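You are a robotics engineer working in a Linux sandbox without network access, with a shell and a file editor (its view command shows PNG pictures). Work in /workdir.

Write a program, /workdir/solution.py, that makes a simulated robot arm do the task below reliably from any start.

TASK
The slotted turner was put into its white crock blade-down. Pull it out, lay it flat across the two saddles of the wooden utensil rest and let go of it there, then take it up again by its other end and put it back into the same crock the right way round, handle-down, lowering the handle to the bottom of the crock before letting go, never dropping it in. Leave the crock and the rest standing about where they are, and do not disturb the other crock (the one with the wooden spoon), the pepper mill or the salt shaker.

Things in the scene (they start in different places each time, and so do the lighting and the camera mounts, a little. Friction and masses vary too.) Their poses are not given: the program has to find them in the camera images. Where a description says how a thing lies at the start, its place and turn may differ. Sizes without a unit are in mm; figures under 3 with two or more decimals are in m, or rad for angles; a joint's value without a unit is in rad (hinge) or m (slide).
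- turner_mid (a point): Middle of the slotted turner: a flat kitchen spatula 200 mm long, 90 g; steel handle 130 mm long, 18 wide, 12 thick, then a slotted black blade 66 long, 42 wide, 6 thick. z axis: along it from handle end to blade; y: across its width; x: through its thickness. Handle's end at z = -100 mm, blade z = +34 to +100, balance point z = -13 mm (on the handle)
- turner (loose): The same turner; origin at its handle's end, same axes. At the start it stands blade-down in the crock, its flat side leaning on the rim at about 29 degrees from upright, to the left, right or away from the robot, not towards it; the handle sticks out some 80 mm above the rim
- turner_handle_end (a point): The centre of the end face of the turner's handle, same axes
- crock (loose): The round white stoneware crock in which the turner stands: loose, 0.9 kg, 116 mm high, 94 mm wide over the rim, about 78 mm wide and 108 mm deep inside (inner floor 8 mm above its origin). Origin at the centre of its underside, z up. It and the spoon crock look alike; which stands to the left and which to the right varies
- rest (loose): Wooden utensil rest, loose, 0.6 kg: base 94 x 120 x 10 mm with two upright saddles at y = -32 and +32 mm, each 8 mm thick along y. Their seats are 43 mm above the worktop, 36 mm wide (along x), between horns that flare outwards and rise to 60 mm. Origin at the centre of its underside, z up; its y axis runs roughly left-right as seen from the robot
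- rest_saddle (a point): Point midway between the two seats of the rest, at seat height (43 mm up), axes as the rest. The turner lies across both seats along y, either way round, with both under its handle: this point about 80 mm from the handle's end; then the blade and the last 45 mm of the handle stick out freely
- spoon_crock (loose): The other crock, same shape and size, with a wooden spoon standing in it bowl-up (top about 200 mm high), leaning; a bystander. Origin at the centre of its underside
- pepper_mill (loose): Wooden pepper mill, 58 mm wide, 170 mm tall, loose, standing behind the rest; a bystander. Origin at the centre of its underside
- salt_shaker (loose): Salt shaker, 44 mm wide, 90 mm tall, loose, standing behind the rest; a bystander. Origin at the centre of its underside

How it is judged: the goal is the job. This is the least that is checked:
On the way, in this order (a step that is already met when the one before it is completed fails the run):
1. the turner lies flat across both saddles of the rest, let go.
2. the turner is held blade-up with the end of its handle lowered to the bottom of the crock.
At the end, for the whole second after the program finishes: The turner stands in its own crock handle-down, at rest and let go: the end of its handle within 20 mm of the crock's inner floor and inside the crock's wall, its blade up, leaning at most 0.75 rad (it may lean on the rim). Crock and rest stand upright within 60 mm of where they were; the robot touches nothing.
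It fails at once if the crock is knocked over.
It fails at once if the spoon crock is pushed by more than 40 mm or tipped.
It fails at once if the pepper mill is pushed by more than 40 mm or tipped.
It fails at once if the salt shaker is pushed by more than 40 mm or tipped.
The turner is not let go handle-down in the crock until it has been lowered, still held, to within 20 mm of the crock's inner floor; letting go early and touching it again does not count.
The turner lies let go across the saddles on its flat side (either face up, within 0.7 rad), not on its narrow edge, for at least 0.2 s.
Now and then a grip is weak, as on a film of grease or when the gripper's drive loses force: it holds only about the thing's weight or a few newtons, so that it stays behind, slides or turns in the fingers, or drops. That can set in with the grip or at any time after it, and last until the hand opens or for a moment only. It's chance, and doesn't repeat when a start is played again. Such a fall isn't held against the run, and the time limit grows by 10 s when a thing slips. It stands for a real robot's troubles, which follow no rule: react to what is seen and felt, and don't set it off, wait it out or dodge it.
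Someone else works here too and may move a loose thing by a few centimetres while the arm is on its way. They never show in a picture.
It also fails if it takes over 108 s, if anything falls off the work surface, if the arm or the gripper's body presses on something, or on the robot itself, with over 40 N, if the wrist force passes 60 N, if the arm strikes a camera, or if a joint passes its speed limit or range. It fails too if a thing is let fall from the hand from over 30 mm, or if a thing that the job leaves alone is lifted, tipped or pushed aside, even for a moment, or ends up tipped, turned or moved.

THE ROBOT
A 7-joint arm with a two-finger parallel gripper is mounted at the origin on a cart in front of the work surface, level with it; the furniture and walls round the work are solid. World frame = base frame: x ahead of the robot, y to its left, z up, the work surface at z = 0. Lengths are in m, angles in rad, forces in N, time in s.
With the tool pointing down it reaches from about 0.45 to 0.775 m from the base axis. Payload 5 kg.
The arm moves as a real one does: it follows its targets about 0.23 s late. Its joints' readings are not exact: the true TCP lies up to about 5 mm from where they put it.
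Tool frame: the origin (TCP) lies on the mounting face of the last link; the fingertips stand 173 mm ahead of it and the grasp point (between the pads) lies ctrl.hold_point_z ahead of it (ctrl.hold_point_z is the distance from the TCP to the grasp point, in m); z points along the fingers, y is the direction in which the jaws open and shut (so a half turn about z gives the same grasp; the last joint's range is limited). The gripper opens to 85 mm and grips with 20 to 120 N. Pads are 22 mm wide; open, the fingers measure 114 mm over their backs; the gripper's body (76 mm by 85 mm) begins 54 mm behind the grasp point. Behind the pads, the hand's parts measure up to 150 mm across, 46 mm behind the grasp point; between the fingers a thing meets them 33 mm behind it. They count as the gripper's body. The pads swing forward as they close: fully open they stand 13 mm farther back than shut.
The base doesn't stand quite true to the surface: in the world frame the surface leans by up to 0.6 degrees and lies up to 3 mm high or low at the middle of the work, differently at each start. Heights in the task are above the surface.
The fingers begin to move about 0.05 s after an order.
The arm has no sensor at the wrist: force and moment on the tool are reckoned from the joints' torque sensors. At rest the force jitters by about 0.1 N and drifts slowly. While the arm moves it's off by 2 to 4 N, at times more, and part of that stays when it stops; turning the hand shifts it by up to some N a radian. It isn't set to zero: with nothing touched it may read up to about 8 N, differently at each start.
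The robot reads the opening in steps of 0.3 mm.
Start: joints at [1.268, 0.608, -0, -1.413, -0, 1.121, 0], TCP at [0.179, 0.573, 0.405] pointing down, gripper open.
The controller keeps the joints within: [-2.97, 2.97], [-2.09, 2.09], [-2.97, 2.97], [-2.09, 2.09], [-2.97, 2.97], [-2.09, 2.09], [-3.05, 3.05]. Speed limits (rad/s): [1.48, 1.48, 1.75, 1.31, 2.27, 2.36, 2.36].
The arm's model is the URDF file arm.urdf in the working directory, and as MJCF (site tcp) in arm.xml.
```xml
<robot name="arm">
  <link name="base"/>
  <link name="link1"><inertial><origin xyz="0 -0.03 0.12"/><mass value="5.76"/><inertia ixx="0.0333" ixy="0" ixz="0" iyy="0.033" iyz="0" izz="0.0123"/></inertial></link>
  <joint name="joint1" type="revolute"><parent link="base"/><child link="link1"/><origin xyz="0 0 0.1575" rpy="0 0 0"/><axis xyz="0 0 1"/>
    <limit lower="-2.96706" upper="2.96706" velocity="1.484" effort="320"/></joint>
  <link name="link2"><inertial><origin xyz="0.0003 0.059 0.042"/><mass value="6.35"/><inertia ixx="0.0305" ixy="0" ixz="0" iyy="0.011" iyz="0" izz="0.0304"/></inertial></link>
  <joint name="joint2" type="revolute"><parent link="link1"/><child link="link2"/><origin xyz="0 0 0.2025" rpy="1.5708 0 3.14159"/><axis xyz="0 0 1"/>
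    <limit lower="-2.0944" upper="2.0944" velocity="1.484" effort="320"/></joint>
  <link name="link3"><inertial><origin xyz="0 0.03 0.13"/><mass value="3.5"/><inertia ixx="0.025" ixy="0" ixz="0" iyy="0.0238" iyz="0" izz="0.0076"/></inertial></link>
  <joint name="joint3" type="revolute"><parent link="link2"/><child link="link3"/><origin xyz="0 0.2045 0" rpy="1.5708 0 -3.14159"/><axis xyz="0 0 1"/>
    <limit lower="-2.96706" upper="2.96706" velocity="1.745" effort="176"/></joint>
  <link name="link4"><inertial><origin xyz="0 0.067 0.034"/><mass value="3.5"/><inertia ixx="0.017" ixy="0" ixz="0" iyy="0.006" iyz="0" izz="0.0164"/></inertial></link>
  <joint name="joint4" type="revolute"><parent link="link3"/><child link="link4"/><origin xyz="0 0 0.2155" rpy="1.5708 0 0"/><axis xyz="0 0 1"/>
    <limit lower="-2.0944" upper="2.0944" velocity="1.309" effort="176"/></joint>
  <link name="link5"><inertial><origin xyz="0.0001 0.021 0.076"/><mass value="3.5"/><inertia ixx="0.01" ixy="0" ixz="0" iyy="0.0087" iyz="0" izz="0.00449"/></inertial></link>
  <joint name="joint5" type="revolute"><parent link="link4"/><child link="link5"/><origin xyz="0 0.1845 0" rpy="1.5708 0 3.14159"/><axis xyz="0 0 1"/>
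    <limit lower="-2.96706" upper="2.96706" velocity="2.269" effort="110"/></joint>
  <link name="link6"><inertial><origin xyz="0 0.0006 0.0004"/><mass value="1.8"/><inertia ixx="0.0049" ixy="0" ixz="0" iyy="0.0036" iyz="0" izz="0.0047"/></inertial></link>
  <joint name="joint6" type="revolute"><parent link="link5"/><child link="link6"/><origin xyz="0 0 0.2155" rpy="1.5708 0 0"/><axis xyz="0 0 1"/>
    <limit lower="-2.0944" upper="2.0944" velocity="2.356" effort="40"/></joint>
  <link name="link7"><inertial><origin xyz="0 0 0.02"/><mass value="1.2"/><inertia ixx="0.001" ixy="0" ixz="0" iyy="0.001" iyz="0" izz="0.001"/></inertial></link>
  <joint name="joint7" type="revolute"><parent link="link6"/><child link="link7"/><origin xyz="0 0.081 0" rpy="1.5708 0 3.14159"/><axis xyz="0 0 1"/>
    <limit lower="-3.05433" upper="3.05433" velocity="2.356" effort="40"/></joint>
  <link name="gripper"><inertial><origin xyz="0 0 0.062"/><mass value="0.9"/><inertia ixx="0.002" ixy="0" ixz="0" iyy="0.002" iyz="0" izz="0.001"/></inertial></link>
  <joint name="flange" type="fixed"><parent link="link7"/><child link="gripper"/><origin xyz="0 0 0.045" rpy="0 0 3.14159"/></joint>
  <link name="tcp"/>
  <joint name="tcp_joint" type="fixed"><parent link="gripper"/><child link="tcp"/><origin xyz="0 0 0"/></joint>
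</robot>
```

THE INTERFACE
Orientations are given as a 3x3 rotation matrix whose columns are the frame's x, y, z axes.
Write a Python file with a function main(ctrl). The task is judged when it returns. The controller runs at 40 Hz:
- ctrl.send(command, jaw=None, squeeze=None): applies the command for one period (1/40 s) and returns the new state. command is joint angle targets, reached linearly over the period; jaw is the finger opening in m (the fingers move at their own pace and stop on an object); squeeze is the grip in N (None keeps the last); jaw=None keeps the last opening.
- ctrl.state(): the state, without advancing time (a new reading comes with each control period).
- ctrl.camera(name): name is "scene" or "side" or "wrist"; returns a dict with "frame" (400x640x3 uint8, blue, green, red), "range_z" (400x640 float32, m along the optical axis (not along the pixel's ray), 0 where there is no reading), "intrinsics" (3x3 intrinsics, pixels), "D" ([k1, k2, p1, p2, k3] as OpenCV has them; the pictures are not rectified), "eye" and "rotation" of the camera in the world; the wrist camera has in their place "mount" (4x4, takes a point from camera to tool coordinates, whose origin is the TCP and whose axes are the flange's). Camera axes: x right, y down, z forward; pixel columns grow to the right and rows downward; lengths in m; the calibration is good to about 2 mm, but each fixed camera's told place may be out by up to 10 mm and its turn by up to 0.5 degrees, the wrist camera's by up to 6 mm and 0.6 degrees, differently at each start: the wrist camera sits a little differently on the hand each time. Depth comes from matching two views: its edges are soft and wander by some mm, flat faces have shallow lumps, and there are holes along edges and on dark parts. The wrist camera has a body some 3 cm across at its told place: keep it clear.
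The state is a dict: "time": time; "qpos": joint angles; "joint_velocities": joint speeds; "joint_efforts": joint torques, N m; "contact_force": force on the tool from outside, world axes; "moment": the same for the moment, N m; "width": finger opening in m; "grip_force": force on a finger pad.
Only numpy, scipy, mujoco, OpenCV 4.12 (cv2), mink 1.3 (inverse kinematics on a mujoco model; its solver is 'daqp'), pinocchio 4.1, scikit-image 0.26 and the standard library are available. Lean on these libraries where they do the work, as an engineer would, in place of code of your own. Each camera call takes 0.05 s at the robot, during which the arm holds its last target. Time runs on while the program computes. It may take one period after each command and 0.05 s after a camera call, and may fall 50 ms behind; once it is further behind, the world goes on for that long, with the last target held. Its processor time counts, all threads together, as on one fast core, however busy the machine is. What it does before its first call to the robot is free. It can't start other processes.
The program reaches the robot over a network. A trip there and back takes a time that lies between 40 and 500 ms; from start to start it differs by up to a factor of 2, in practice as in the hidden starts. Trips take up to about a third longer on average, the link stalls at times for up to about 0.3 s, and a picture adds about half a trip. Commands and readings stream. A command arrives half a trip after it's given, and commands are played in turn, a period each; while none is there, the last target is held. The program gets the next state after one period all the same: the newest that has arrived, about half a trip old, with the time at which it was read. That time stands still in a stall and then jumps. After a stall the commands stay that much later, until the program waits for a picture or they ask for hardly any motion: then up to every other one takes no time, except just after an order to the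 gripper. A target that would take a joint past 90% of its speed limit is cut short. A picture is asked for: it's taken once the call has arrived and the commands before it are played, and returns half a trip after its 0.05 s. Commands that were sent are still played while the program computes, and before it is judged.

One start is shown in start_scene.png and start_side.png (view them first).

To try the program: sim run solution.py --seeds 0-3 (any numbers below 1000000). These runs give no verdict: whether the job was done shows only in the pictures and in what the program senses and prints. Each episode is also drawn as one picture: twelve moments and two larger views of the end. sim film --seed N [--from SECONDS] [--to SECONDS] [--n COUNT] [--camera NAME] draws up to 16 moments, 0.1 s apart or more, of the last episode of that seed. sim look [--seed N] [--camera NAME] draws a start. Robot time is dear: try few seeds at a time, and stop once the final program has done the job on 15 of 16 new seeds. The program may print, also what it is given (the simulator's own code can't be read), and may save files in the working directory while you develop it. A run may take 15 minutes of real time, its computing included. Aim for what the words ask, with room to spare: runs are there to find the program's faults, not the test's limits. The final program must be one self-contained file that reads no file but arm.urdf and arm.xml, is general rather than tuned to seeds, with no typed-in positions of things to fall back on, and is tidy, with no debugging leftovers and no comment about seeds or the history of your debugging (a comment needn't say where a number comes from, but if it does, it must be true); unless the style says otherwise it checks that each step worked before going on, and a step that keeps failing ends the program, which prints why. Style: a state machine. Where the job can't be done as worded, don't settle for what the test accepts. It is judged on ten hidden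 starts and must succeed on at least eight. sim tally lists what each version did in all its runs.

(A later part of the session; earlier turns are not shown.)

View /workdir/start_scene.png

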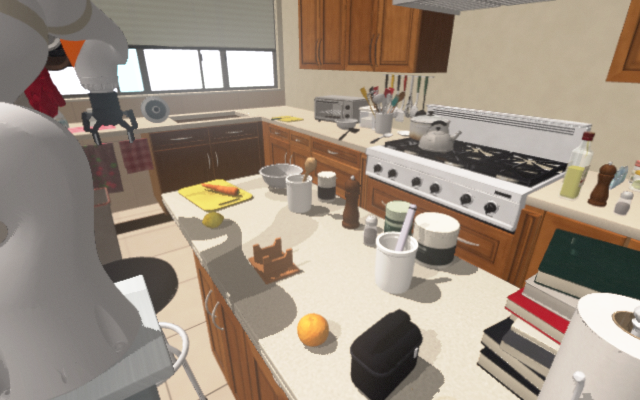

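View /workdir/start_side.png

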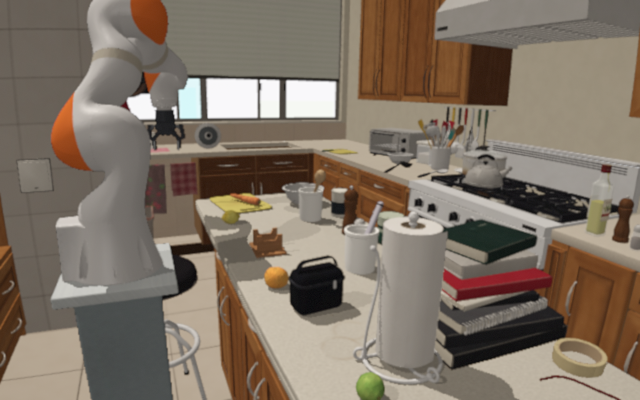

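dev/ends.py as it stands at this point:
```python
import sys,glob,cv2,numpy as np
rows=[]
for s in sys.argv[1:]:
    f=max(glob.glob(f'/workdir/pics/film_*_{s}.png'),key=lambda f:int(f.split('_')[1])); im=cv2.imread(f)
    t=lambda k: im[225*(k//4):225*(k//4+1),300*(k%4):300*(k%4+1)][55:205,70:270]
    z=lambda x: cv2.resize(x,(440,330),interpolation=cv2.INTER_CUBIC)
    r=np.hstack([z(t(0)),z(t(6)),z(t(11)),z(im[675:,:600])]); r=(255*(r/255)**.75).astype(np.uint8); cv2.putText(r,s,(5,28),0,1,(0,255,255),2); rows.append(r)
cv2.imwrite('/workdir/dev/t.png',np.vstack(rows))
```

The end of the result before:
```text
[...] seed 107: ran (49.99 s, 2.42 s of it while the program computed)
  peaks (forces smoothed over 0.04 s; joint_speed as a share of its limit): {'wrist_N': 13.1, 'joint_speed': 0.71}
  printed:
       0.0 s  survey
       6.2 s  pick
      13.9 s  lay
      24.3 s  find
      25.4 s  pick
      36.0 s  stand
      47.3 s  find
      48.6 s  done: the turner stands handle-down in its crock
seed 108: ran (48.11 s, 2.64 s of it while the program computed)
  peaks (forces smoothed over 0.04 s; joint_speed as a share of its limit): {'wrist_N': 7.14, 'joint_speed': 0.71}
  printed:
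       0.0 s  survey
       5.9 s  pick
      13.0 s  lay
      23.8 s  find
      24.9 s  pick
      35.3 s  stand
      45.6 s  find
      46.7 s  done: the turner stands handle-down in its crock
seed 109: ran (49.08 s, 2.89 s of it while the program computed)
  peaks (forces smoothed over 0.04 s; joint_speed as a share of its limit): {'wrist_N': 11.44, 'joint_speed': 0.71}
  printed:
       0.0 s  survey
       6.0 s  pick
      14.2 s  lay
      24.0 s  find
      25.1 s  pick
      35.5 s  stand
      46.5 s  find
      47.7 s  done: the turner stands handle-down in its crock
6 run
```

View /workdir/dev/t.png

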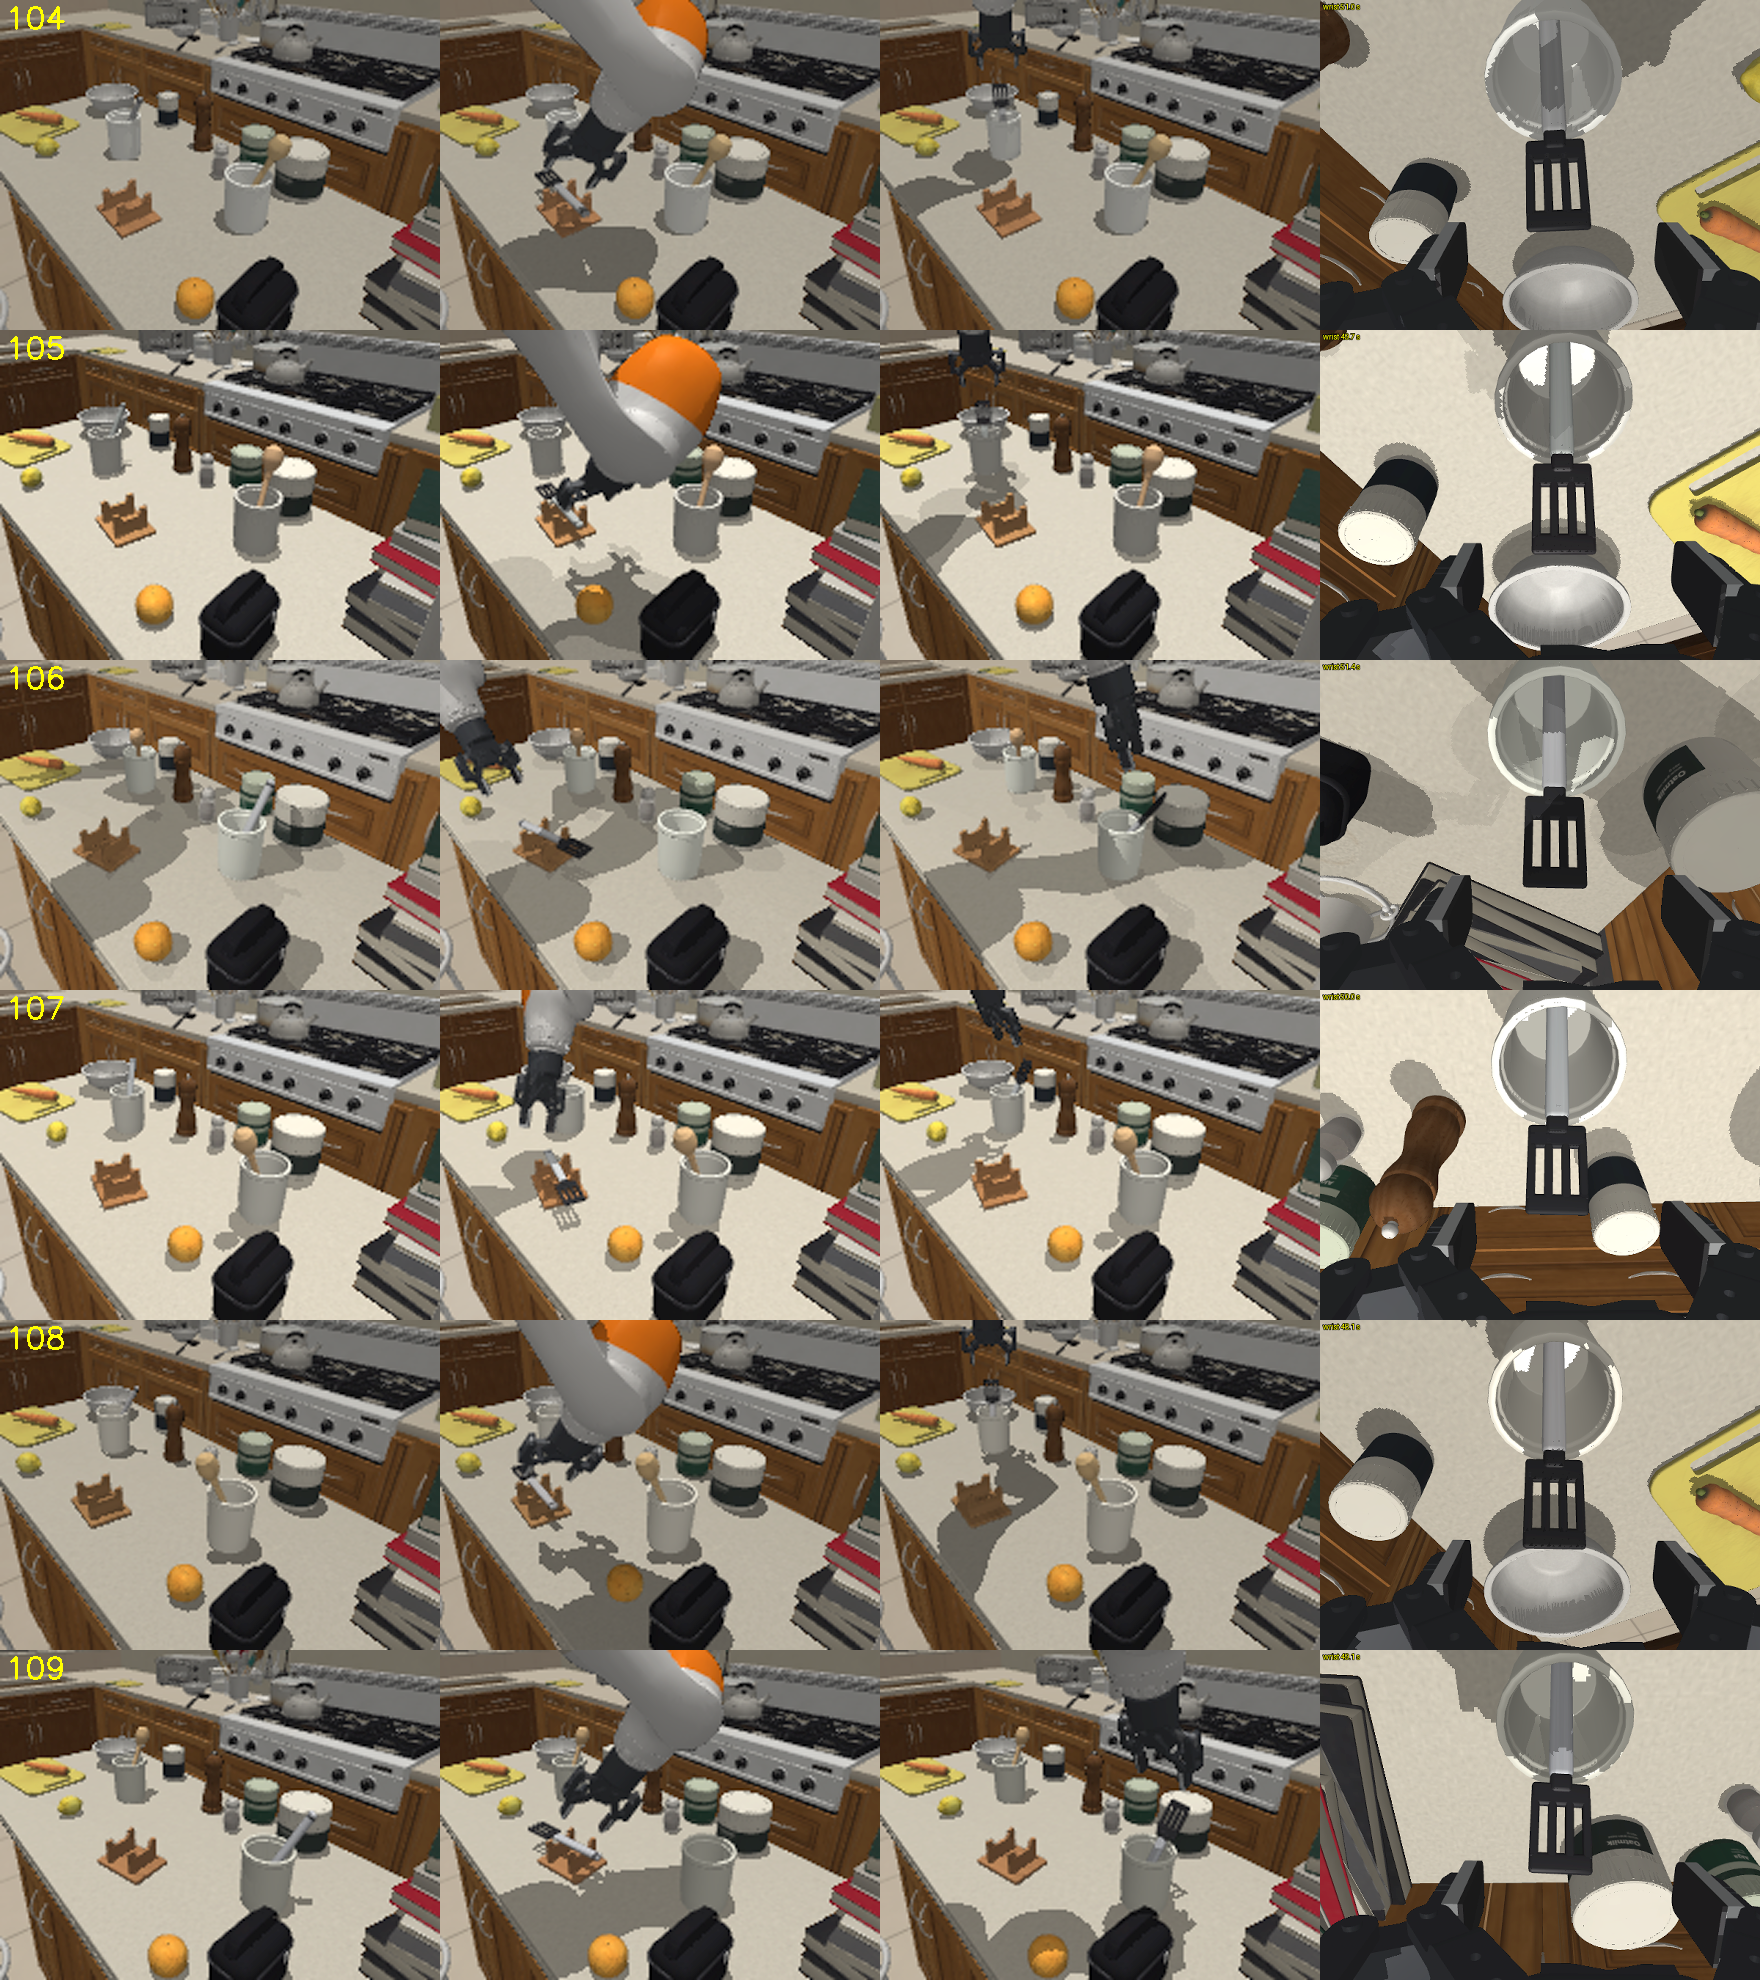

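```bash
cd /workdir && sim run solution.py --seeds 110-115 | grep -v drawn; python dev/ends.py 110 111 112 113 114 115
```

```text
seed 110: ran (16.57 s, 1.81 s of it while the program computed)
  peaks (forces smoothed over 0.04 s; joint_speed as a share of its limit): {'wrist_N': 3.4, 'joint_speed': 0.71}
  printed:
       0.0 s  survey
       6.5 s  pick
      14.5 s  lay
      14.7 s  lay failed: no room to lay the turner on the rest
      14.7 s  lay
      14.8 s  lay failed: no room to lay the turner on the rest
      14.8 s  lay
      14.9 s  lay failed: no room to lay the turner on the rest
      14.9 s  lay
      15.0 s  lay failed: no room to lay the turner on the rest
      15.0 s  lay
      15.1 s  lay failed: no room to lay the turner on the rest
      15.1 s  giving up: lay has been tried 5 times
seed 111: ran (55.43 s, 2.87 s of it while the program computed)
  peaks (forces smoothed over 0.04 s; joint_speed as a share of its limit): {'wrist_N': 13.11, 'joint_speed': 0.71}
  printed:
       0.0 s  survey
       6.1 s  pick
      13.7 s  lay
      23.6 s  find
      24.7 s  pick
      35.2 s  pick failed: the turner fell out of the fingers
      35.2 s  find
      36.3 s  pick
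      42.2 s  stand
      53.0 s  find
      54.0 s  done: the turner stands handle-down in its crock
seed 112: ran (46.31 s, 2.92 s of it while the program computed)
  peaks (forces smoothed over 0.04 s; joint_speed as a share of its limit): {'wrist_N': 11.66, 'joint_speed': 0.71}
  printed:
       0.0 s  survey
       5.9 s  pick
      12.2 s  lay
      22.4 s  find
      23.4 s  pick
      33.4 s  stand
      43.8 s  find
      44.9 s  done: the turner stands handle-down in its crock
seed 113: ran (53.7 s, 3.64 s of it while the program computed)
  peaks (forces smoothed over 0.04 s; joint_speed as a share of its limit): {'wrist_N': 10.64, 'joint_speed': 0.71}
  printed:
       0.0 s  survey
       5.8 s  pick
      16.4 s  lay
      26.5 s  find
      27.6 s  pick
      37.8 s  stand
      51.0 s  find
      52.3 s  done: the turner stands handle-down in its crock
seed 114: ran (59.78 s, 3.29 s of it while the program computed)
  peaks (forces smoothed over 0.04 s; joint_speed as a share of its limit): {'wrist_N': 14.68, 'joint_speed': 0.71}
  printed:
       0.0 s  survey
       6.8 s  pick
      13.6 s  pick failed: the grip is weak
      13.6 s  find
      15.0 s  pick
      21.1 s  lay
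      33.2 s  find
      34.5 s  pick
      45.5 s  stand
      56.8 s  find
      58.3 s  done: the turner stands handle-down in its crock
seed 115: ran (51.78 s, 2.71 s of it while the program computed)
  peaks (forces smoothed over 0.04 s; joint_speed as a share of its limit): {'wrist_N': 11.65, 'joint_speed': 0.71}
  printed:
       0.0 s  survey
       6.6 s  pick
      13.6 s  lay
      25.6 s  find
      26.8 s  pick
      37.7 s  stand
      48.9 s  find
      50.4 s  done: the turner stands handle-down in its crock
6 run
```

View /workdir/dev/t.png

```bash
cd /workdir && cat solution.py; sim tally
```

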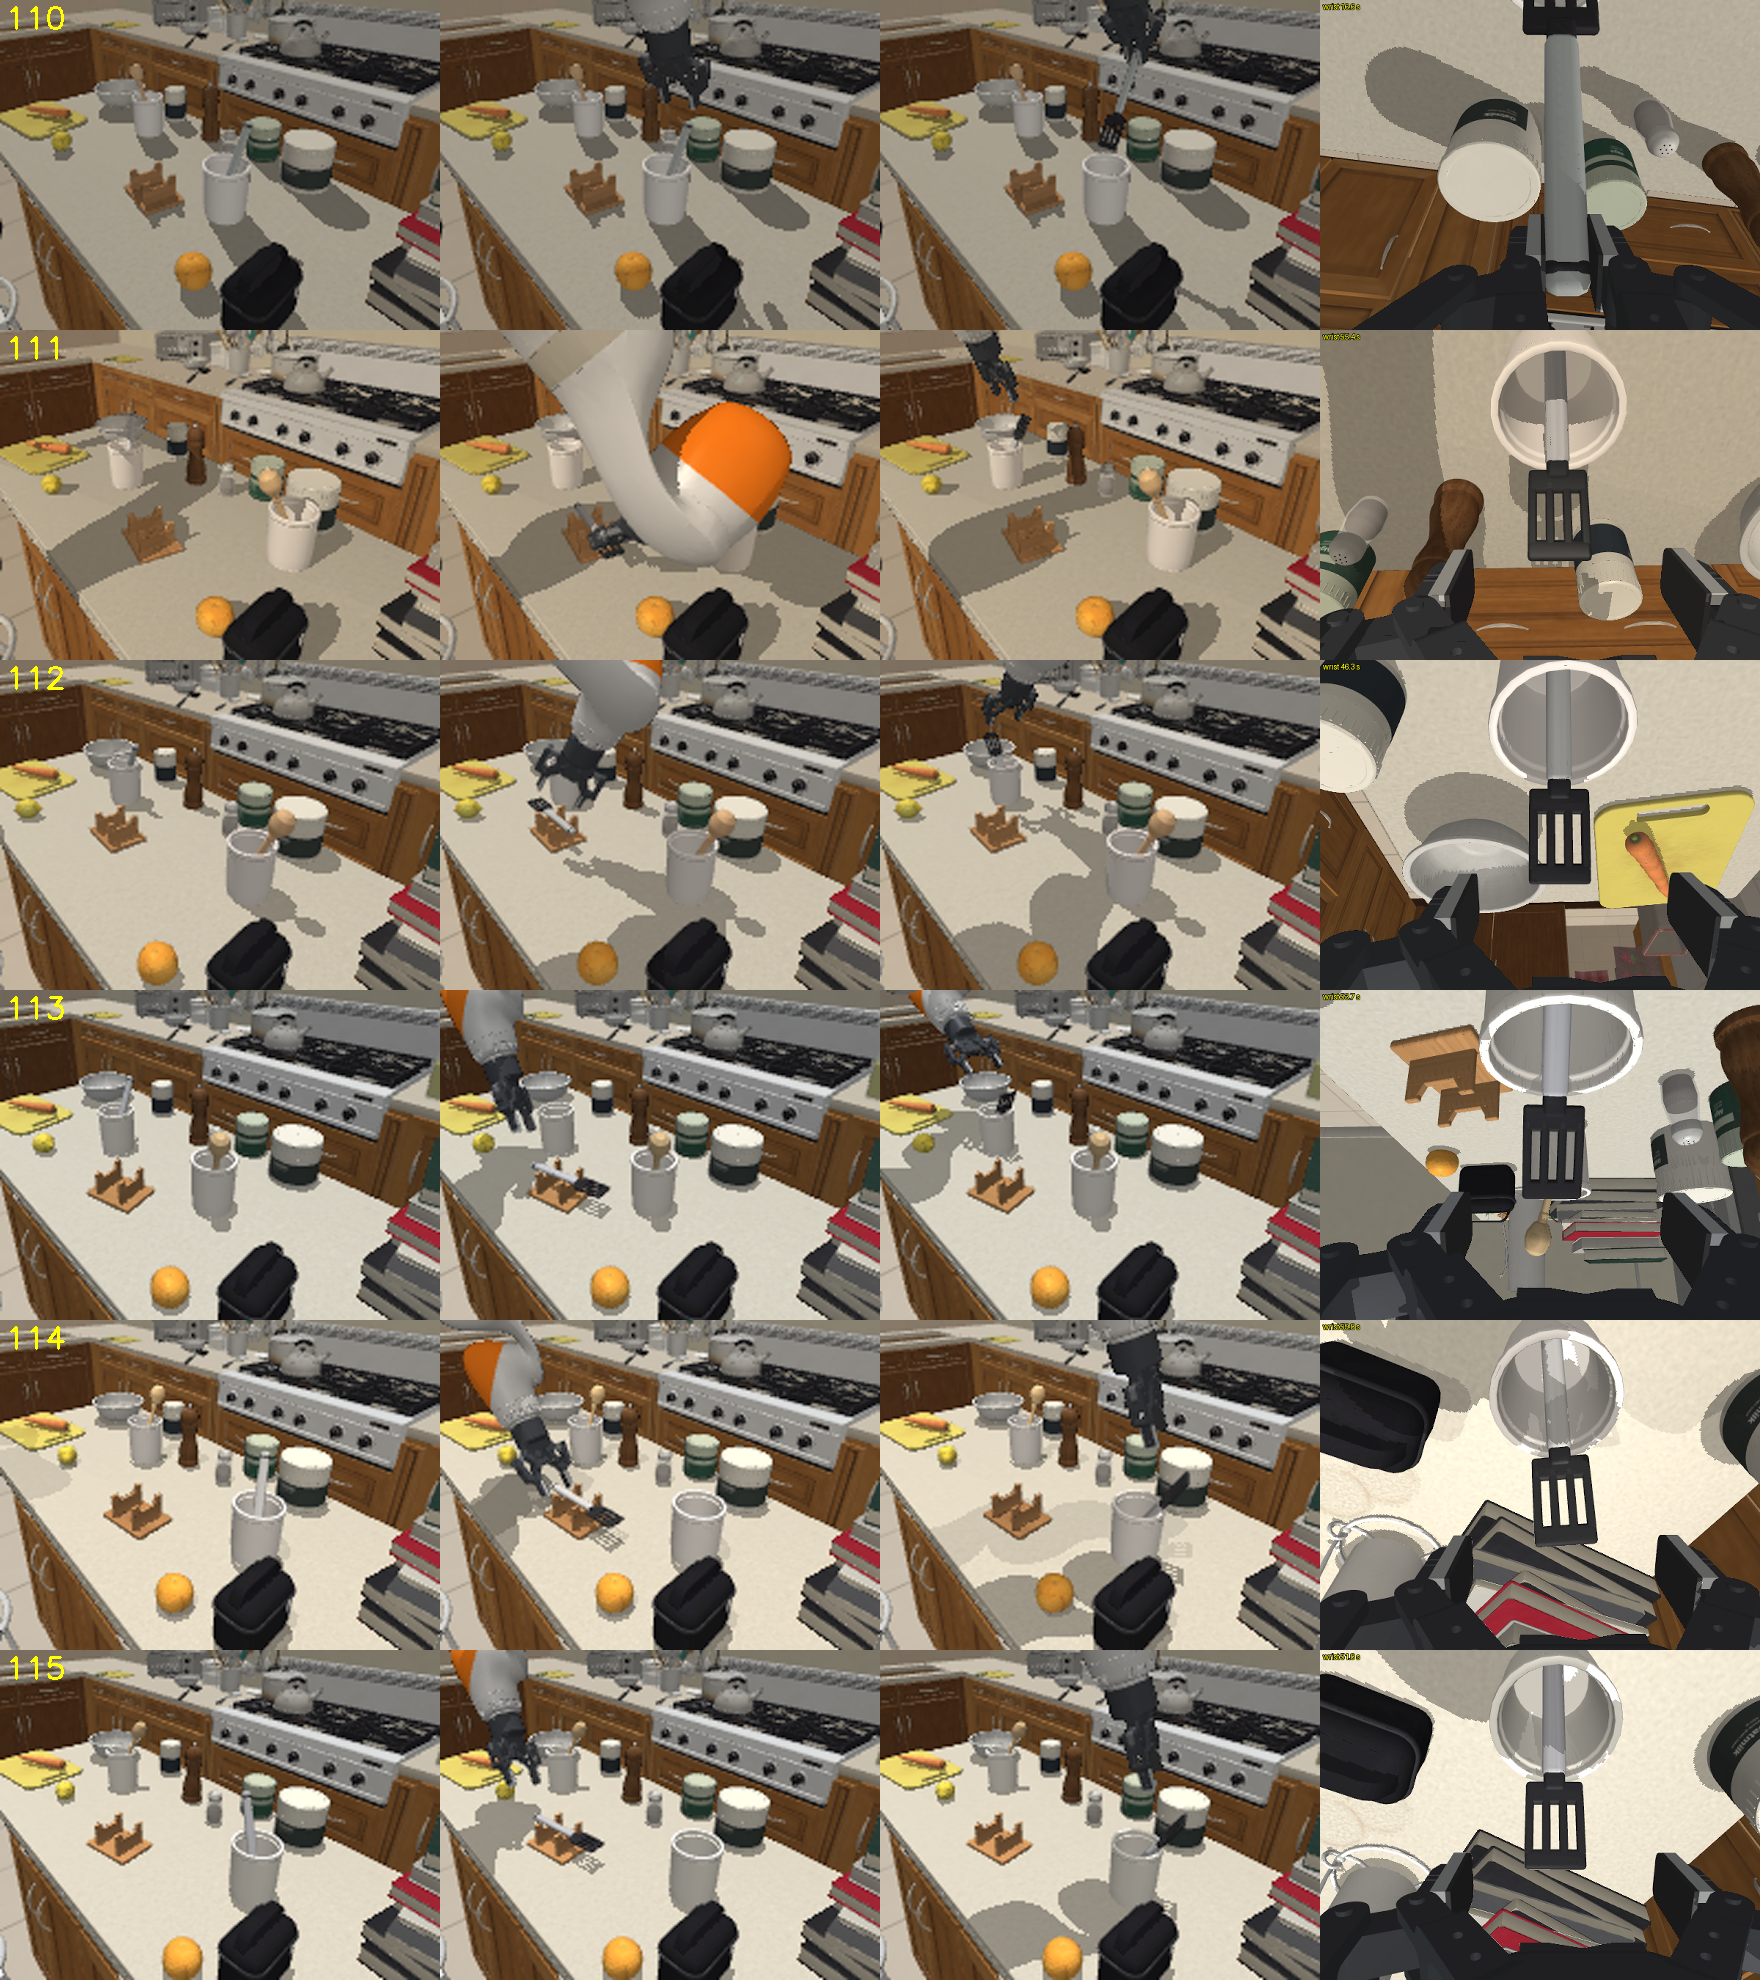

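```text
"""Turn the slotted turner round in its crock, by way of the utensil rest.

The jaws always close across the turner's width, with the hand slanted over its upper face and
the wrist camera on the side where the turner sticks out. The camera thus sees the turner in the
hand together with the place it is going to, and every step is checked before the next begins.

States:  survey -> pick -> lay -> find -> pick -> stand -> find -> done
After a slip or a fall, `find` looks for the turner and carries on from wherever it lies.
Poses are 4x4 matrices in the base frame; lengths are in m, angles in rad, forces in N.
"""
from collections import Counter, namedtuple
from itertools import product

import cv2
import mink
import mujoco
import numpy as np
from scipy.interpolate import BPoly, make_interp_spline
from scipy.optimize import least_squares
from scipy.spatial import cKDTree
from scipy.spatial.transform import Rotation

cv2.setNumThreads(1)

# Robot
PERIOD = 1 / 40
SPEED_LIMITS = np.array([1.48, 1.48, 1.75, 1.31, 2.27, 2.36, 2.36])
FULL_OPENING, TIP_Z, PAD_SWING = 0.085, 0.173, 0.013
PAD_HALF_WIDTH, PAD_LENGTH = 0.011, 0.037
SQUEEZE = 35.0
WRIST_Z = -0.126                # the wrist's centre, in the tool frame
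MIN_WRIST_RADIUS = 0.433        # from the base axis; any nearer and the elbow folds to its limit
MIN_WRIST_BEND = 0.35           # of joint 6; the wrist is singular when straight

# Things
LENGTH, HANDLE_LENGTH, BLADE_START = 0.200, 0.130, 0.134
HANDLE_WIDTH, HANDLE_THICKNESS, BLADE_WIDTH, BLADE_THICKNESS = 0.018, 0.012, 0.042, 0.006
RIM_HEIGHT, FLOOR_HEIGHT, INNER_RADIUS = 0.116, 0.008, 0.039
SEAT_HEIGHT, SADDLE_Y = 0.043, 0.032
SADDLE_STATION = 0.082          # from the handle's end to the point midway between the seats

# Motion
STANDOFF = 0.07                 # from the last look to the grip, along the fingers
TEST_LIFT = 0.04                # the grip is checked this far above where the turner lay
CARRY_HEIGHT = 0.29             # of the grasp point
HIGH_OVER_REST = 0.21           # from here even a dangling turner clears the rest
MIDWAY_OVER_REST = 0.14         # from here on a drooping turner is caught by the far saddle
OVER_MOUTH = RIM_HEIGHT - FLOOR_HEIGHT + 0.015
STAND_LEAN = np.radians(24)     # a little short of leaning on the rim
CLUTTER_MARGIN, AMPLE_ROOM = 0.008, 0.03
# Shapes of a free move, quickest first: (lift, pull, weight) as in Arm.arc.
ARCS = [(0, 0, 0), (0.06, 0, 1), (0.12, 0, 1), (0.08, 0.06, 1), (0.2, 0, 1),
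        *product((0.08, 0.16, 0.03), (0, 0.07), (3,))]
SLIP_ANGLE, SLIP_DISTANCE = 0.12, 0.008
BUMP_FORCE, TOUCH_FORCE = 15.0, 3.0
MAX_VISITS = {"survey": 3, "find": 10, "pick": 8, "lay": 5, "stand": 5}

UP = np.array([0.0, 0.0, 1.0])


class StepFailed(Exception):
    """A step did not work; the message says why."""


# ---------------------------------------------------------------------------- geometry

def unit(v):
    return v / np.linalg.norm(v)


def angle_between(a, b):
    return np.arccos(np.clip(a @ b, -1, 1))


def heading(azimuth):
    return np.array([np.cos(azimuth), np.sin(azimuth), 0.0])


def frame(origin, z, x):
    """Pose with the given z axis and with its x axis as near as can be to `x`."""
    y = unit(np.cross(z, x))
    pose = np.eye(4)
    pose[:3] = np.column_stack([np.cross(y, z), y, z, origin])
    return pose


def shifted(pose, offset):
    moved = pose.copy()
    moved[:3, 3] += offset
    return moved


def nudged(pose, offset=(0, 0, 0), rotvec=(0, 0, 0)):
    """The pose moved and turned in its own axes."""
    step = np.eye(4)
    step[:3, :3] = Rotation.from_rotvec(rotvec).as_matrix()
    step[:3, 3] = offset
    return pose @ step


def to_world(pose, points):
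    return points @ pose[:3, :3].T + pose[:3, 3]


def to_local(pose, points):
    return (points - pose[:3, 3]) @ pose[:3, :3]


def along(turner, station):
    """The point on the turner's axis at this distance from the handle's end."""
    return turner[:3, 3] + station * turner[:3, 2]


def thinned(points, cell):
    """One point for each cube of the given size."""
    keys = np.floor(points / cell).astype(np.int64) @ np.array([1 << 40, 1 << 20, 1])
    return points[np.unique(keys, return_index=True)[1]]


# Signed distances from points, given in a thing's own frame, to its surface.

def box_distance(p, centre, half, rounding=0.0):
    q = np.abs(p - centre) - half + rounding
    return np.linalg.norm(np.maximum(q, 0), axis=-1) + np.minimum(q.max(-1), 0) - rounding


def turner_distance(p):
    handle = box_distance(p, (0, 0, HANDLE_LENGTH / 2),
                          np.array([HANDLE_THICKNESS, HANDLE_WIDTH, HANDLE_LENGTH]) / 2, 0.004)
    blade = box_distance(p, (0, 0, (BLADE_START + LENGTH) / 2),
                         np.array([BLADE_THICKNESS, BLADE_WIDTH, LENGTH - BLADE_START]) / 2)
    return np.minimum(handle, blade)


def crock_distance(p):
    r, z = np.hypot(p[..., 0], p[..., 1]), p[..., 2]
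    wall = box_distance(np.stack([r - 0.02 * z, z], -1), (0.0415, 0), (0.003, RIM_HEIGHT))
    floor = box_distance(np.stack([r, z], -1), (0, -0.05), (0.044, 0.05 + FLOOR_HEIGHT))
    return np.minimum(wall, floor)


def rest_distance(p):
    x, y, z = np.abs(p[..., 0]), np.abs(p[..., 1]), p[..., 2]
    base = box_distance(p, (0, 0, -0.05), (0.047, 0.060, 0.060))
    plate = box_distance(np.stack([x, y, z], -1), (0, SADDLE_Y, 0), (0.037, 0.004, 0.060))
    notch = np.maximum(SEAT_HEIGHT - z, 0.92 * (x - 0.018) - 0.38 * (z - SEAT_HEIGHT))
    return np.minimum(base, np.maximum(plate, -notch))


def tip_z(opening):
    """Distance from the TCP to the fingertips, which draw back as the hand opens."""
    return TIP_Z - PAD_SWING * (opening / FULL_OPENING) ** 3


# ---------------------------------------------------------------------------- the arm

class Arm:
    """Kinematics, and the streaming of joint paths. A path is an array of joint vectors."""

    def __init__(self, ctrl):
        self.ctrl = ctrl
        self.model = mujoco.MjModel.from_xml_path("arm.xml")
        self.config = mink.Configuration(self.model)
        self.tool_task = mink.FrameTask("tcp", "site", 1.0, 0.3, lm_damping=0.5)
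        self.elbow_task = mink.PostureTask(self.model, cost=[0, 0, 0.002, 0, 0, 0, 0])
        self.elbow_task.set_target(np.zeros(7))
        self.limits = [mink.ConfigurationLimit(self.model, min_distance_from_limits=0.035)]
        self.grasp_point = np.array([0.0, 0.0, ctrl.hold_point_z])
        self.q = np.array(ctrl.state()["qpos"])
        self.opening = FULL_OPENING

    @property
    def state(self):
        return self.ctrl.state()

    @property
    def tool(self):
        return self.fk(self.q)

    def fk(self, q):
        self.config.update(q)
        return self.config.get_transform_frame_to_world("tcp", "site").as_matrix()

    def ik(self, pose, seed):
        """Joints for a tool pose, near the seed; None if it is out of reach."""
        self.config.update(seed)
        self.tool_task.set_target(mink.SE3.from_matrix(pose))
        for _ in range(30):
            step = mink.solve_ik(self.config, [self.tool_task, self.elbow_task], 1.0, "daqp",
                                 damping=1e-7, limits=self.limits)
            self.config.integrate_inplace(step / max(1.0, np.abs(step).max() / 0.4), 1.0)
            if np.abs(step).max() < 5e-4:
                break
        error = self.tool_task.compute_error(self.config)
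        reached = np.linalg.norm(error[:3]) < 5e-4 and np.linalg.norm(error[3:]) < 5e-3
        return self.config.q if reached else None

    def reach(self, pose):
        """The elbow-up joints for a tool pose that are quickest to get to, or None."""
        azimuth = np.arctan2(pose[1, 3], pose[0, 3])
        twist = (azimuth - np.arctan2(pose[1, 0], pose[0, 0]) + np.pi) % (2 * np.pi) - np.pi
        twists = [twist] if abs(twist) < 2.6 else [twist, -twist]
        found = [self.ik(pose, np.array([azimuth, 0.6, 0, -1.5, 0, 1.0, np.clip(t, -2.9, 2.9)]))
                 for t in twists]
        return min((q for q in found if q is not None), key=self.travel_time, default=None)

    def travel_time(self, q):
        return np.max(np.abs(q - self.q) / SPEED_LIMITS)

    def line(self, goal, start=None):
        """Path that takes the grasp point straight to a tool pose, or None."""
        path = [self.q if start is None else start]
        first = nudged(self.fk(path[0]), self.grasp_point)
        offset = to_local(first, to_world(goal, self.grasp_point))
        turn = Rotation.from_matrix(first[:3, :3].T @ goal[:3, :3]).as_rotvec()
        count = 2 + int(max(np.linalg.norm(offset) / 0.025, np.linalg.norm(turn) / 0.12))
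        for share in np.linspace(0, 1, count + 1)[1:]:
            pose = nudged(nudged(first, share * offset, share * turn), -self.grasp_point)
            q = self.ik(pose, path[-1])
            if q is None or np.abs(q - path[-1]).max() > 0.5:
                return None
            path.append(q)
        return np.array(path)

    def arc(self, goal, lift, pull, weight):
        """Smooth path to the goal joints, or None. It is drawn towards poses `lift` above its ends
        and `pull` nearer to the base, the more closely the greater the `weight`."""
        corners = [self.q, goal]
        if weight:
            vias = []
            for q in corners:
                pose = self.fk(q)
                outward = unit(pose[:3, 3] * (1, 1, 0))
                vias.append(self.ik(shifted(pose, lift * UP - pull * outward), q))
            if any(q is None for q in vias):
                return None
            corners[1:1] = np.repeat(vias, weight, axis=0)
        return BPoly(np.array(corners)[:, None], [0, 1])(np.linspace(0, 1, 21 + 8 * weight))

    def spheres(self, q, opening):
        """The tool pose, and the centres and radii of spheres that cover hand and forearm."""
        tool = self.fk(q)
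        half, tip = opening / 2, tip_z(opening)
        hand = [(x, side * (half + 0.004), tip - back, 0.004) for x, side, back
                in product((-0.008, 0, 0.008), (-1, 1), (0.004, 0.015, 0.026))]
        hand += [(0, side * (half + 0.007), tip - back, 0.010)
                 for side, back in product((-1, 1), (0.022, 0.038))]
        hand += [(0, y, 0.100, 0.022) for y in (-0.053, -0.028, 0, 0.028, 0.053)]
        hand += [(0, 0, 0.060, 0.048), (0, 0, 0.015, 0.050), (0.064, -0.010, 0.030, 0.025),
                 (0, 0, -0.045, 0.058), (0, 0, WRIST_Z, 0.090)]
        hand = np.array(hand)
        elbow, wrist = (self.config.data.body(name).xpos for name in ("link4", "link6"))
        forearm = np.linspace(wrist, elbow, 6)[1:]
        return (tool, np.vstack([to_world(tool, hand[:, :3]), forearm]),
                np.r_[hand[:, 3], np.full(len(forearm), 0.085)])

    def send(self, q):
        self.q = np.array(q)
        return self.ctrl.send(self.q, jaw=self.opening, squeeze=SQUEEZE)

    def settle(self, tolerance=0.003):
        """Hold the target until the readings show that the arm has got there."""
        for _ in range(120):
            if np.abs(self.send(self.q)["qpos"] - self.q).max() < tolerance:
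                return

    def hold(self, seconds):
        """Hold the target for this long by the robot's clock; the states read meanwhile."""
        states = [self.send(self.q)]
        while states[-1]["time"] < states[0]["time"] + seconds:
            states.append(self.send(self.q))
        return states

    def follow(self, path, speed=0.35, guarded=False):
        """Play a path, easing in and out. If guarded, back off and fail on a bump."""
        points = np.array([to_world(self.fk(q), self.grasp_point) for q in path])
        times = np.cumsum(np.r_[0, 1e-6 + np.maximum(
            np.linalg.norm(np.diff(points, axis=0), axis=1) / speed,
            2.2 * (np.abs(np.diff(path, axis=0)) / SPEED_LIMITS).max(1))])
        spline = make_interp_spline(times / times[-1], path, k=2)

        def eased(steps):
            return spline((1 - np.cos(np.linspace(0, np.pi, steps + 1))) / 2)

        steps = int(max(times[-1], 0.4) / PERIOD)
        peak = (np.abs(np.diff(eased(steps), axis=0)) / PERIOD / SPEED_LIMITS).max()
        steps = int(steps * max(1, peak / 0.78))
        targets = eased(steps)
        unloaded = np.array(self.state["contact_force"])
        for i in range(steps + (120 if guarded else 0)):
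            state = self.send(targets[min(i + 1, steps)])
            if guarded and np.linalg.norm(state["contact_force"] - unloaded) > BUMP_FORCE:
                for q in targets[min(i, steps)::-2]:
                    self.send(q)
                self.settle()
                raise StepFailed("bumped into something")
            if i >= steps and np.abs(state["qpos"] - self.q).max() < 0.003:
                return

    def move_straight(self, goal, speed=0.12, guarded=False):
        path = self.line(goal)
        if path is None:
            raise StepFailed("no straight way to the next pose")
        self.follow(path, speed, guarded)

    def touch_down(self, depth, lead):
        """Creep down by up to `depth` and stop at first contact; whether contact was felt.

        The target runs only `lead` ahead of the last reported height, so a slow or stalled link
        does not make the contact any harder."""
        start, top = self.q, self.tool[2, 3]
        end = self.ik(shifted(self.tool, -depth * UP), start)
        if end is None:
            raise StepFailed("cannot reach any lower")
        unloaded = np.mean([s["contact_force"][2] for s in self.hold(0.15)])
        state, sunk, periods_at_depth = self.state, 0.0, 0
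        while periods_at_depth < 24:
            slack = top - self.fk(state["qpos"])[2, 3] + lead - sunk
            sunk = min(depth, sunk + np.clip(slack, 0.0004 * PERIOD, 0.012 * PERIOD))
            periods_at_depth += sunk == depth
            state = self.send(start + sunk / depth * (end - start))
            if state["contact_force"][2] - unloaded > TOUCH_FORCE:
                self.send(state["qpos"])
                self.hold(0.4)
                return True
        return False

    def close(self):
        """Shut the jaws and wait until they have come to a stop."""
        before, self.opening = self.state["width"], 0.0
        for _ in range(16):
            widths = [s["width"] for s in self.hold(0.15)]
            if widths[0] < before - 0.002 and np.ptp(widths) < 0.0005:
                return

    def open(self, opening):
        self.opening = opening
        for _ in range(100):
            if self.send(self.q)["width"] > opening - 0.003:
                return
        raise StepFailed("the jaws do not open")


# ---------------------------------------------------------------------------- pictures

class View:
    """One picture as a cloud of points, with their heights above the worktop.

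    Pixels round which the depth varies by more than `max_spread` of itself are left out."""

    rays = {}

    def __init__(self, name, picture, pose, max_spread=0.03):
        self.pose, self.depth, self.colour = pose, picture["range_z"], picture["frame"]
< truncated lines 355-1047 >
...               break
        else:
            raise StepFailed("the crock is not seen, or the turner keeps swinging")
        for _ in range(3):
            mouth = self.standing_tool(side, OVER_MOUTH)
            arm.move_straight(mouth, 0.1)
            self.check_grip()
            if np.hypot(*to_local(world.crock, self.free_end())[:2]) < 0.015:
                break
        else:
            raise StepFailed("cannot bring the turner's end over the crock")
        try:
            self.lower_to_floor(side)
        except StepFailed:
            if world.in_hand is not None:
                arm.move_straight(mouth, 0.08)
            raise
        self.lowered = self.grip.on_blade
        self.let_go()
        return "find"

    # ------------------------------------------------------------------------ steps

    def destination(self):
        return "stand" if self.laid and self.grip in BLADE_GRIPS else "lay"

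    def put_back(self, high):
        """Rise to the height of the given tool pose, to take the turner back for a new grip."""
        self.say("the turner hangs too steeply to be laid: back into the crock with it")
        self.arm.move_straight(shifted(self.arm.tool, (high - self.arm.tool)[2, 3] * UP))
        return "stand"

    def look_down_at(self, target, height):
        """Look at a point from above; the turner's pose if it is in view."""
        outward = unit(target * (1, 1, 0))
        view_offset = 0.14 * (height - target[2]) - self.world.mount[0, 3]
        distance = np.clip(target @ outward + view_offset, 0.42, 0.70)
        self.arm.opening = FULL_OPENING
        self.travel(frame(distance * outward + height * UP, -UP, outward))
        return self.world.look()

    def travel(self, pose):
        """Go to a tool pose by the lowest arc that keeps well clear of everything."""
        arm, world = self.arm, self.world
        goal = arm.reach(pose)
        if goal is None:
            raise StepFailed("the next pose is out of reach")
        opening = max(arm.opening, arm.state["width"])

        def room(path):
            clutter, things = world.clearance(path, opening, world.in_hand, world.in_hand is None)
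            return min(clutter - CLUTTER_MARGIN, things)

        wanted = min(AMPLE_ROOM, 0.9 * room([arm.q, goal]))
        best_room, best = -np.inf, None
        for shape in ARCS:
            path = arm.arc(goal, *shape)
            if path is not None and (found := room(path[1:])) > best_room:
                best_room, best = found, path
            if best_room >= wanted:
                break
        if best_room < min(0, room([arm.q])):
            raise StepFailed("no free way to the next pose")
        arm.follow(best)

    def approach(self):
        """Stand off from the turner until a look from there confirms the grip and tool pose."""
        arm, world = self.arm, self.world
        for _ in range(4):
            grip, grasp = self.plan_grip()
            arm.opening = grip.opening
            self.travel(nudged(grasp, (0, 0, -STANDOFF)))
            expected = world.turner
            if world.look() is None:
                world.turner = expected
                raise StepFailed("lost sight of the turner")
            update = tool_for(world.turner, grip.in_hand())
            if (np.linalg.norm(to_world(update - grasp, arm.grasp_point)) < 0.015
                    and self.room_for(grip, update, arm.q) > 0):
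                return grip, update
        raise StepFailed("the turner is not seen in one place twice running")

    def check_grip(self):
        """Look at the turner in the hand; the angle by which it has turned since the last look."""
        arm, world = self.arm, self.world
        turner = world.look()
        if arm.state["width"] < BLADE_THICKNESS / 2 or (
                turner is None and max(s["grip_force"] for s in arm.hold(0.3)) < 0.1):
            world.turner, world.in_hand = None, None
            self.let_go()
            raise StepFailed("the turner fell out of the fingers")
        before = world.in_hand
        world.in_hand = (world.glimpse(self.grip) if turner is None
                         else squared_up(np.linalg.inv(arm.tool) @ turner))
        turn = angle_between(before[:3, 2], world.in_hand[:3, 2])
        slide = abs(to_local(world.in_hand, arm.grasp_point)[2]
                    - to_local(before, arm.grasp_point)[2])
        if turn > SLIP_ANGLE or slide > SLIP_DISTANCE:
            self.slipped = True
            self.say(f"slip: turned {np.degrees(turn):.0f} degrees, slid {1000 * slide:.0f} mm")
        return turn

    def lower_to_floor(self, side):
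        """From the crock's mouth down until the turner's end is felt, or seen, on the floor."""
        arm, world = self.arm, self.world
        margin = 0.012 if self.slipped else 0.004
        arm.move_straight(self.standing_tool(side, margin + 0.01), 0.07, guarded=True)
        self.check_grip()
        if world.end_in_crock(arm.tool @ world.in_hand)[0] is None:
            raise StepFailed("the turner's end missed the crock's mouth")
        arm.move_straight(self.standing_tool(side, margin), 0.03, guarded=True)
        felt = arm.touch_down(margin + 0.007, 0.002)
        self.check_grip()
        end, height = world.end_in_crock(arm.tool @ world.in_hand)
        if end is None or height > (0.014 if felt else 0.008):
            raise StepFailed("the turner's end did not get to the floor of the crock")

    def can_lay(self, lay):
        """Whether the turner, as it now sits in the fingers, can still be laid flat."""
        if not self.slipped:
            return True
        x, _, z = self.grip.lead * self.world.in_hand[:3, 2]
        return np.arctan2(x, z) > MIN_SLANT and self.room_for(self.grip, self.lying_tool(lay)) > 0

    def set_back_down(self, grasp):
        """Undo the test lift and let go; in the crock, only until the end is back on the floor."""
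        arm, world = self.arm, self.world
        end, height = world.end_in_crock(arm.tool @ world.in_hand)
        way_back = (grasp - arm.tool)[:3, 3]
        room = height if end else -way_back[2]
        share = np.clip((room - 0.005) / -way_back[2], 0, 1)
        arm.move_straight(shifted(arm.tool, share * way_back), 0.03)
        self.let_go()

    def let_go(self):
        arm, world = self.arm, self.world
        arm.open(self.grip.opening)
        if world.in_hand is not None:
            world.turner, world.in_hand = arm.tool @ world.in_hand, None
        arm.move_straight(nudged(arm.tool, (0, 0, -STANDOFF - 0.02)), 0.15)

    def free_end(self):
        return along(self.arm.tool @ self.world.in_hand, 0 if self.grip.on_blade else LENGTH)

    # ------------------------------------------------------------------------ plans

    def room_for(self, grip, tool, q=None):
        """Room, up to 40 mm, for the hand at a tool pose, on the way to it and straight above it.

        The way starts from the joints `q`, or else from standing off along the fingers."""
        arm, world = self.arm, self.world
        q = arm.reach(nudged(tool, (0, 0, -STANDOFF))) if q is None else q
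        way_in = None if q is None else arm.line(tool, q)
        if way_in is None or way_in[:, 5].min() < MIN_WRIST_BEND:
            return -1.0
        way_up = arm.line(shifted(tool, MIDWAY_OVER_REST * UP), way_in[-1])
        if way_up is None:
            return -1.0
        clutter, things = np.minimum(world.clearance(way_in, grip.opening),
                                     world.clearance(way_up, grip.width))
        return min(clutter - CLUTTER_MARGIN, 0.04) if things > 0 else -1.0

    def plan_grip(self):
        """The best grip and its tool pose: by the blade once the turner has lain on the rest."""
        world = self.world
        end, _ = world.end_in_crock(world.turner)
        if end:
            groups = [BLADE_GRIPS if end == "handle" else HANDLE_GRIPS]
        else:
            groups = ([BLADE_GRIPS] if self.laid else []) + [HANDLE_GRIPS, FALLEN_GRIPS]
        for grips in groups:
            to_crock = self.laid and grips is BLADE_GRIPS
            regrip_rooms = None if to_crock else self.regrip_rooms()

            def option(grip):
                grasp = tool_for(world.turner, grip.in_hand())
                room = self.room_for(grip, grasp) if grasp[2, 2] < -0.25 else -1.0
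                if room > 0 and not to_crock:
                    room = min(room, self.plan_lay(grip, grip.in_hand(), regrip_rooms)[0])
                return room, (grip, grasp)

            if best := roomiest(map(option, grips))[1]:
                return best
        raise StepFailed("no room to grip the turner")

    def way_out(self, turner, grasp):
        """The move that takes the turner clear: straight up, or out through the crock's mouth."""
        rise = CARRY_HEIGHT - to_world(grasp, self.arm.grasp_point)[2]
        end, _ = self.world.end_in_crock(turner)
        if end is None:
            return rise * UP
        mouth = self.world.crock[:3, 3] + (RIM_HEIGHT + 0.035) * UP
        return mouth - along(turner, 0 if end == "handle" else LENGTH)

    def in_view(self, tool, target, direction):
        """The tool pose shifted just enough that the camera sees the target above the fingers."""
        def off_centre(pose):
            _, y, z = to_local(pose @ self.world.mount, target)
            return max(0.0, abs(np.arctan2(y, z) + 0.22) - 0.1)

        steps = sorted(np.linspace(-0.12, 0.12, 17), key=abs)
        return min((shifted(tool, step * direction) for step in steps), key=off_centre)

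    def lying_pose(self, lay, height=0.0):
        """The turner's pose across the saddles, or this high above them."""
        rest = self.world.rest
        axis = lay.way * rest[:3, 1]
        saddle = rest[:3, 3] + (SEAT_HEIGHT + HANDLE_THICKNESS / 2 + height) * UP
        return nudged(frame(saddle - SADDLE_STATION * axis, axis, UP), rotvec=(0, 0, lay.cant))

    def lying_tool(self, lay, height=0.0):
        return tool_for(self.lying_pose(lay, height), self.world.in_hand)

    def regrip_rooms(self):
        """For each way round, the room there would be to take the laid turner by its blade."""
        def option(way, grip):
            tool = tool_for(self.lying_pose(Lay(way, 0)), grip.in_hand())
            # The thin blade is best gripped square, so a canted hand counts as less room.
            return self.room_for(grip, tool) * (1 - 2.5 * abs(tool[2, 1])), grip

        return {way: roomiest(option(way, grip) for grip in BLADE_GRIPS)[0] for way in (1, -1)}

    def plan_lay(self, grip, in_hand, regrip_rooms):
        """The room to lay the turner and take it up again, and the lay that gives it."""
        def option(lay):
            room = self.room_for(grip, tool_for(self.lying_pose(lay), in_hand))
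            return min(room, regrip_rooms[lay.way]), lay

        def travel_time(way):
            q = self.arm.reach(tool_for(self.lying_pose(Lay(way, 0), MIDWAY_OVER_REST), in_hand))
            return np.inf if q is None else self.arm.travel_time(q)

        ways = sorted(regrip_rooms, key=travel_time)
        return roomiest(option(Lay(way, cant)) for cant, way in product(LAY_CANTS, ways))

    def standing_tool(self, side, height):
        """The tool pose that leans the turner towards `side`, its end this far above the floor.

        The end enters at the middle of the mouth and reaches the floor near the far wall.
        A turner that has slipped may be hanging loose, so it enters upright."""
        world = self.world
        inside = np.clip(1 - height / OVER_MOUTH, 0, 1)
        end = world.crock[:3, 3] - 0.021 * inside * side + (FLOOR_HEIGHT + 0.003 + height) * UP
        up = np.sin(STAND_LEAN) * side + np.cos(STAND_LEAN) * UP
        turner = frame(end, up, side) if self.grip.on_blade else frame(end + LENGTH * up, -up, side)
        tool = tool_for(turner, world.in_hand)
        if self.slipped:
            upright = Rotation.from_rotvec((1 - inside) * STAND_LEAN * np.cross(side, UP))
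            tool[:3, 3] = end + upright.apply(tool[:3, 3] - end)
            tool[:3, :3] = upright.as_matrix() @ tool[:3, :3]
        return tool

    def plan_stand(self, rise):
        """The side to lean the turner to, and a tool pose near the mouth that has it in view."""
        arm, world = self.arm, self.world
        options = []
        for azimuth in np.arange(0, 2 * np.pi, np.pi / 6):
            side = heading(azimuth)
            hover = self.in_view(self.standing_tool(side, OVER_MOUTH + 0.015 + rise),
                                 world.crock[:3, 3] + RIM_HEIGHT * UP, side)
            q = arm.reach(hover)
            if q is not None and abs(q[6]) < 2.8:       # the last joint has range to spare
                options.append((arm.travel_time(q), side, hover, q))

        def option(_, side, hover, q):
            final = self.standing_tool(side, 0)
            return (min(self.room_for(self.grip, final, q), self.room_for(self.grip, final)),
                    (side, hover))

        _, best = roomiest(option(*o) for o in sorted(options, key=lambda o: o[0]))
        if best is None:
            raise StepFailed("no room to stand the turner in the crock")
        return best


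def main(ctrl):
    Job(ctrl).run()
versions 1-2: 3 runs
version 3, dev/probe0.py: 10 runs, on seeds 2-11; peak wrist force 0 N, highest fall 0 mm, largest shift of a thing to be left alone 1 mm
version 4, dev/rec.py: 4 runs, on seeds 0,11-13; peak wrist force 18 N, highest fall 1 mm, largest shift of a thing to be left alone 1 mm
version 5, dev/rec_afar.py: 3 runs, on seeds 1-3; peak wrist force 18 N, highest fall 0 mm, largest shift of a thing to be left alone 2 mm
version 6, dev/iA.py: 2 runs, on seeds 4; peak wrist force 61 N, highest fall 372 mm, largest shift of a thing to be left alone 1 mm
version 7, dev/iB.py: 2 runs, on seeds 5; peak wrist force 18 N, highest fall 173 mm, largest shift of a thing to be left alone 1 mm
version 8, dev/iD.py: 1 runs, on seeds 6; peak wrist force 56 N, highest fall 155 mm, largest shift of a thing to be left alone 6 mm
version 9, dev/iL1.py: 1 runs, on seeds 7; peak wrist force 12 N, highest fall 2 mm, largest shift of a thing to be left alone 1 mm
version 10, dev/iC.py: 3 runs, on seeds 9; peak wrist force 14 N, highest fall 80 mm, largest shift of a thing to be left alone 3 mm
version 11, dev/iL2.py: 1 runs, on seeds 8; peak wrist force 11 N, highest fall 0 mm, largest shift of a thing to be left alone 1 mm
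version 12, dev/iL3.py: 1 runs, on seeds 10; peak wrist force 12 N, highest fall 22 mm, largest shift of a thing to be left alone 1 mm
version 13, dev/iS.py: 1 runs, on seeds 2; peak wrist force 8 N, highest fall 0 mm, largest shift of a thing to be left alone 1 mm
version 14, solution.py as it stands: 16 runs, on seeds 100-115; peak wrist force 15 N, highest fall 0 mm, largest shift of a thing to be left alone 1 mm
```

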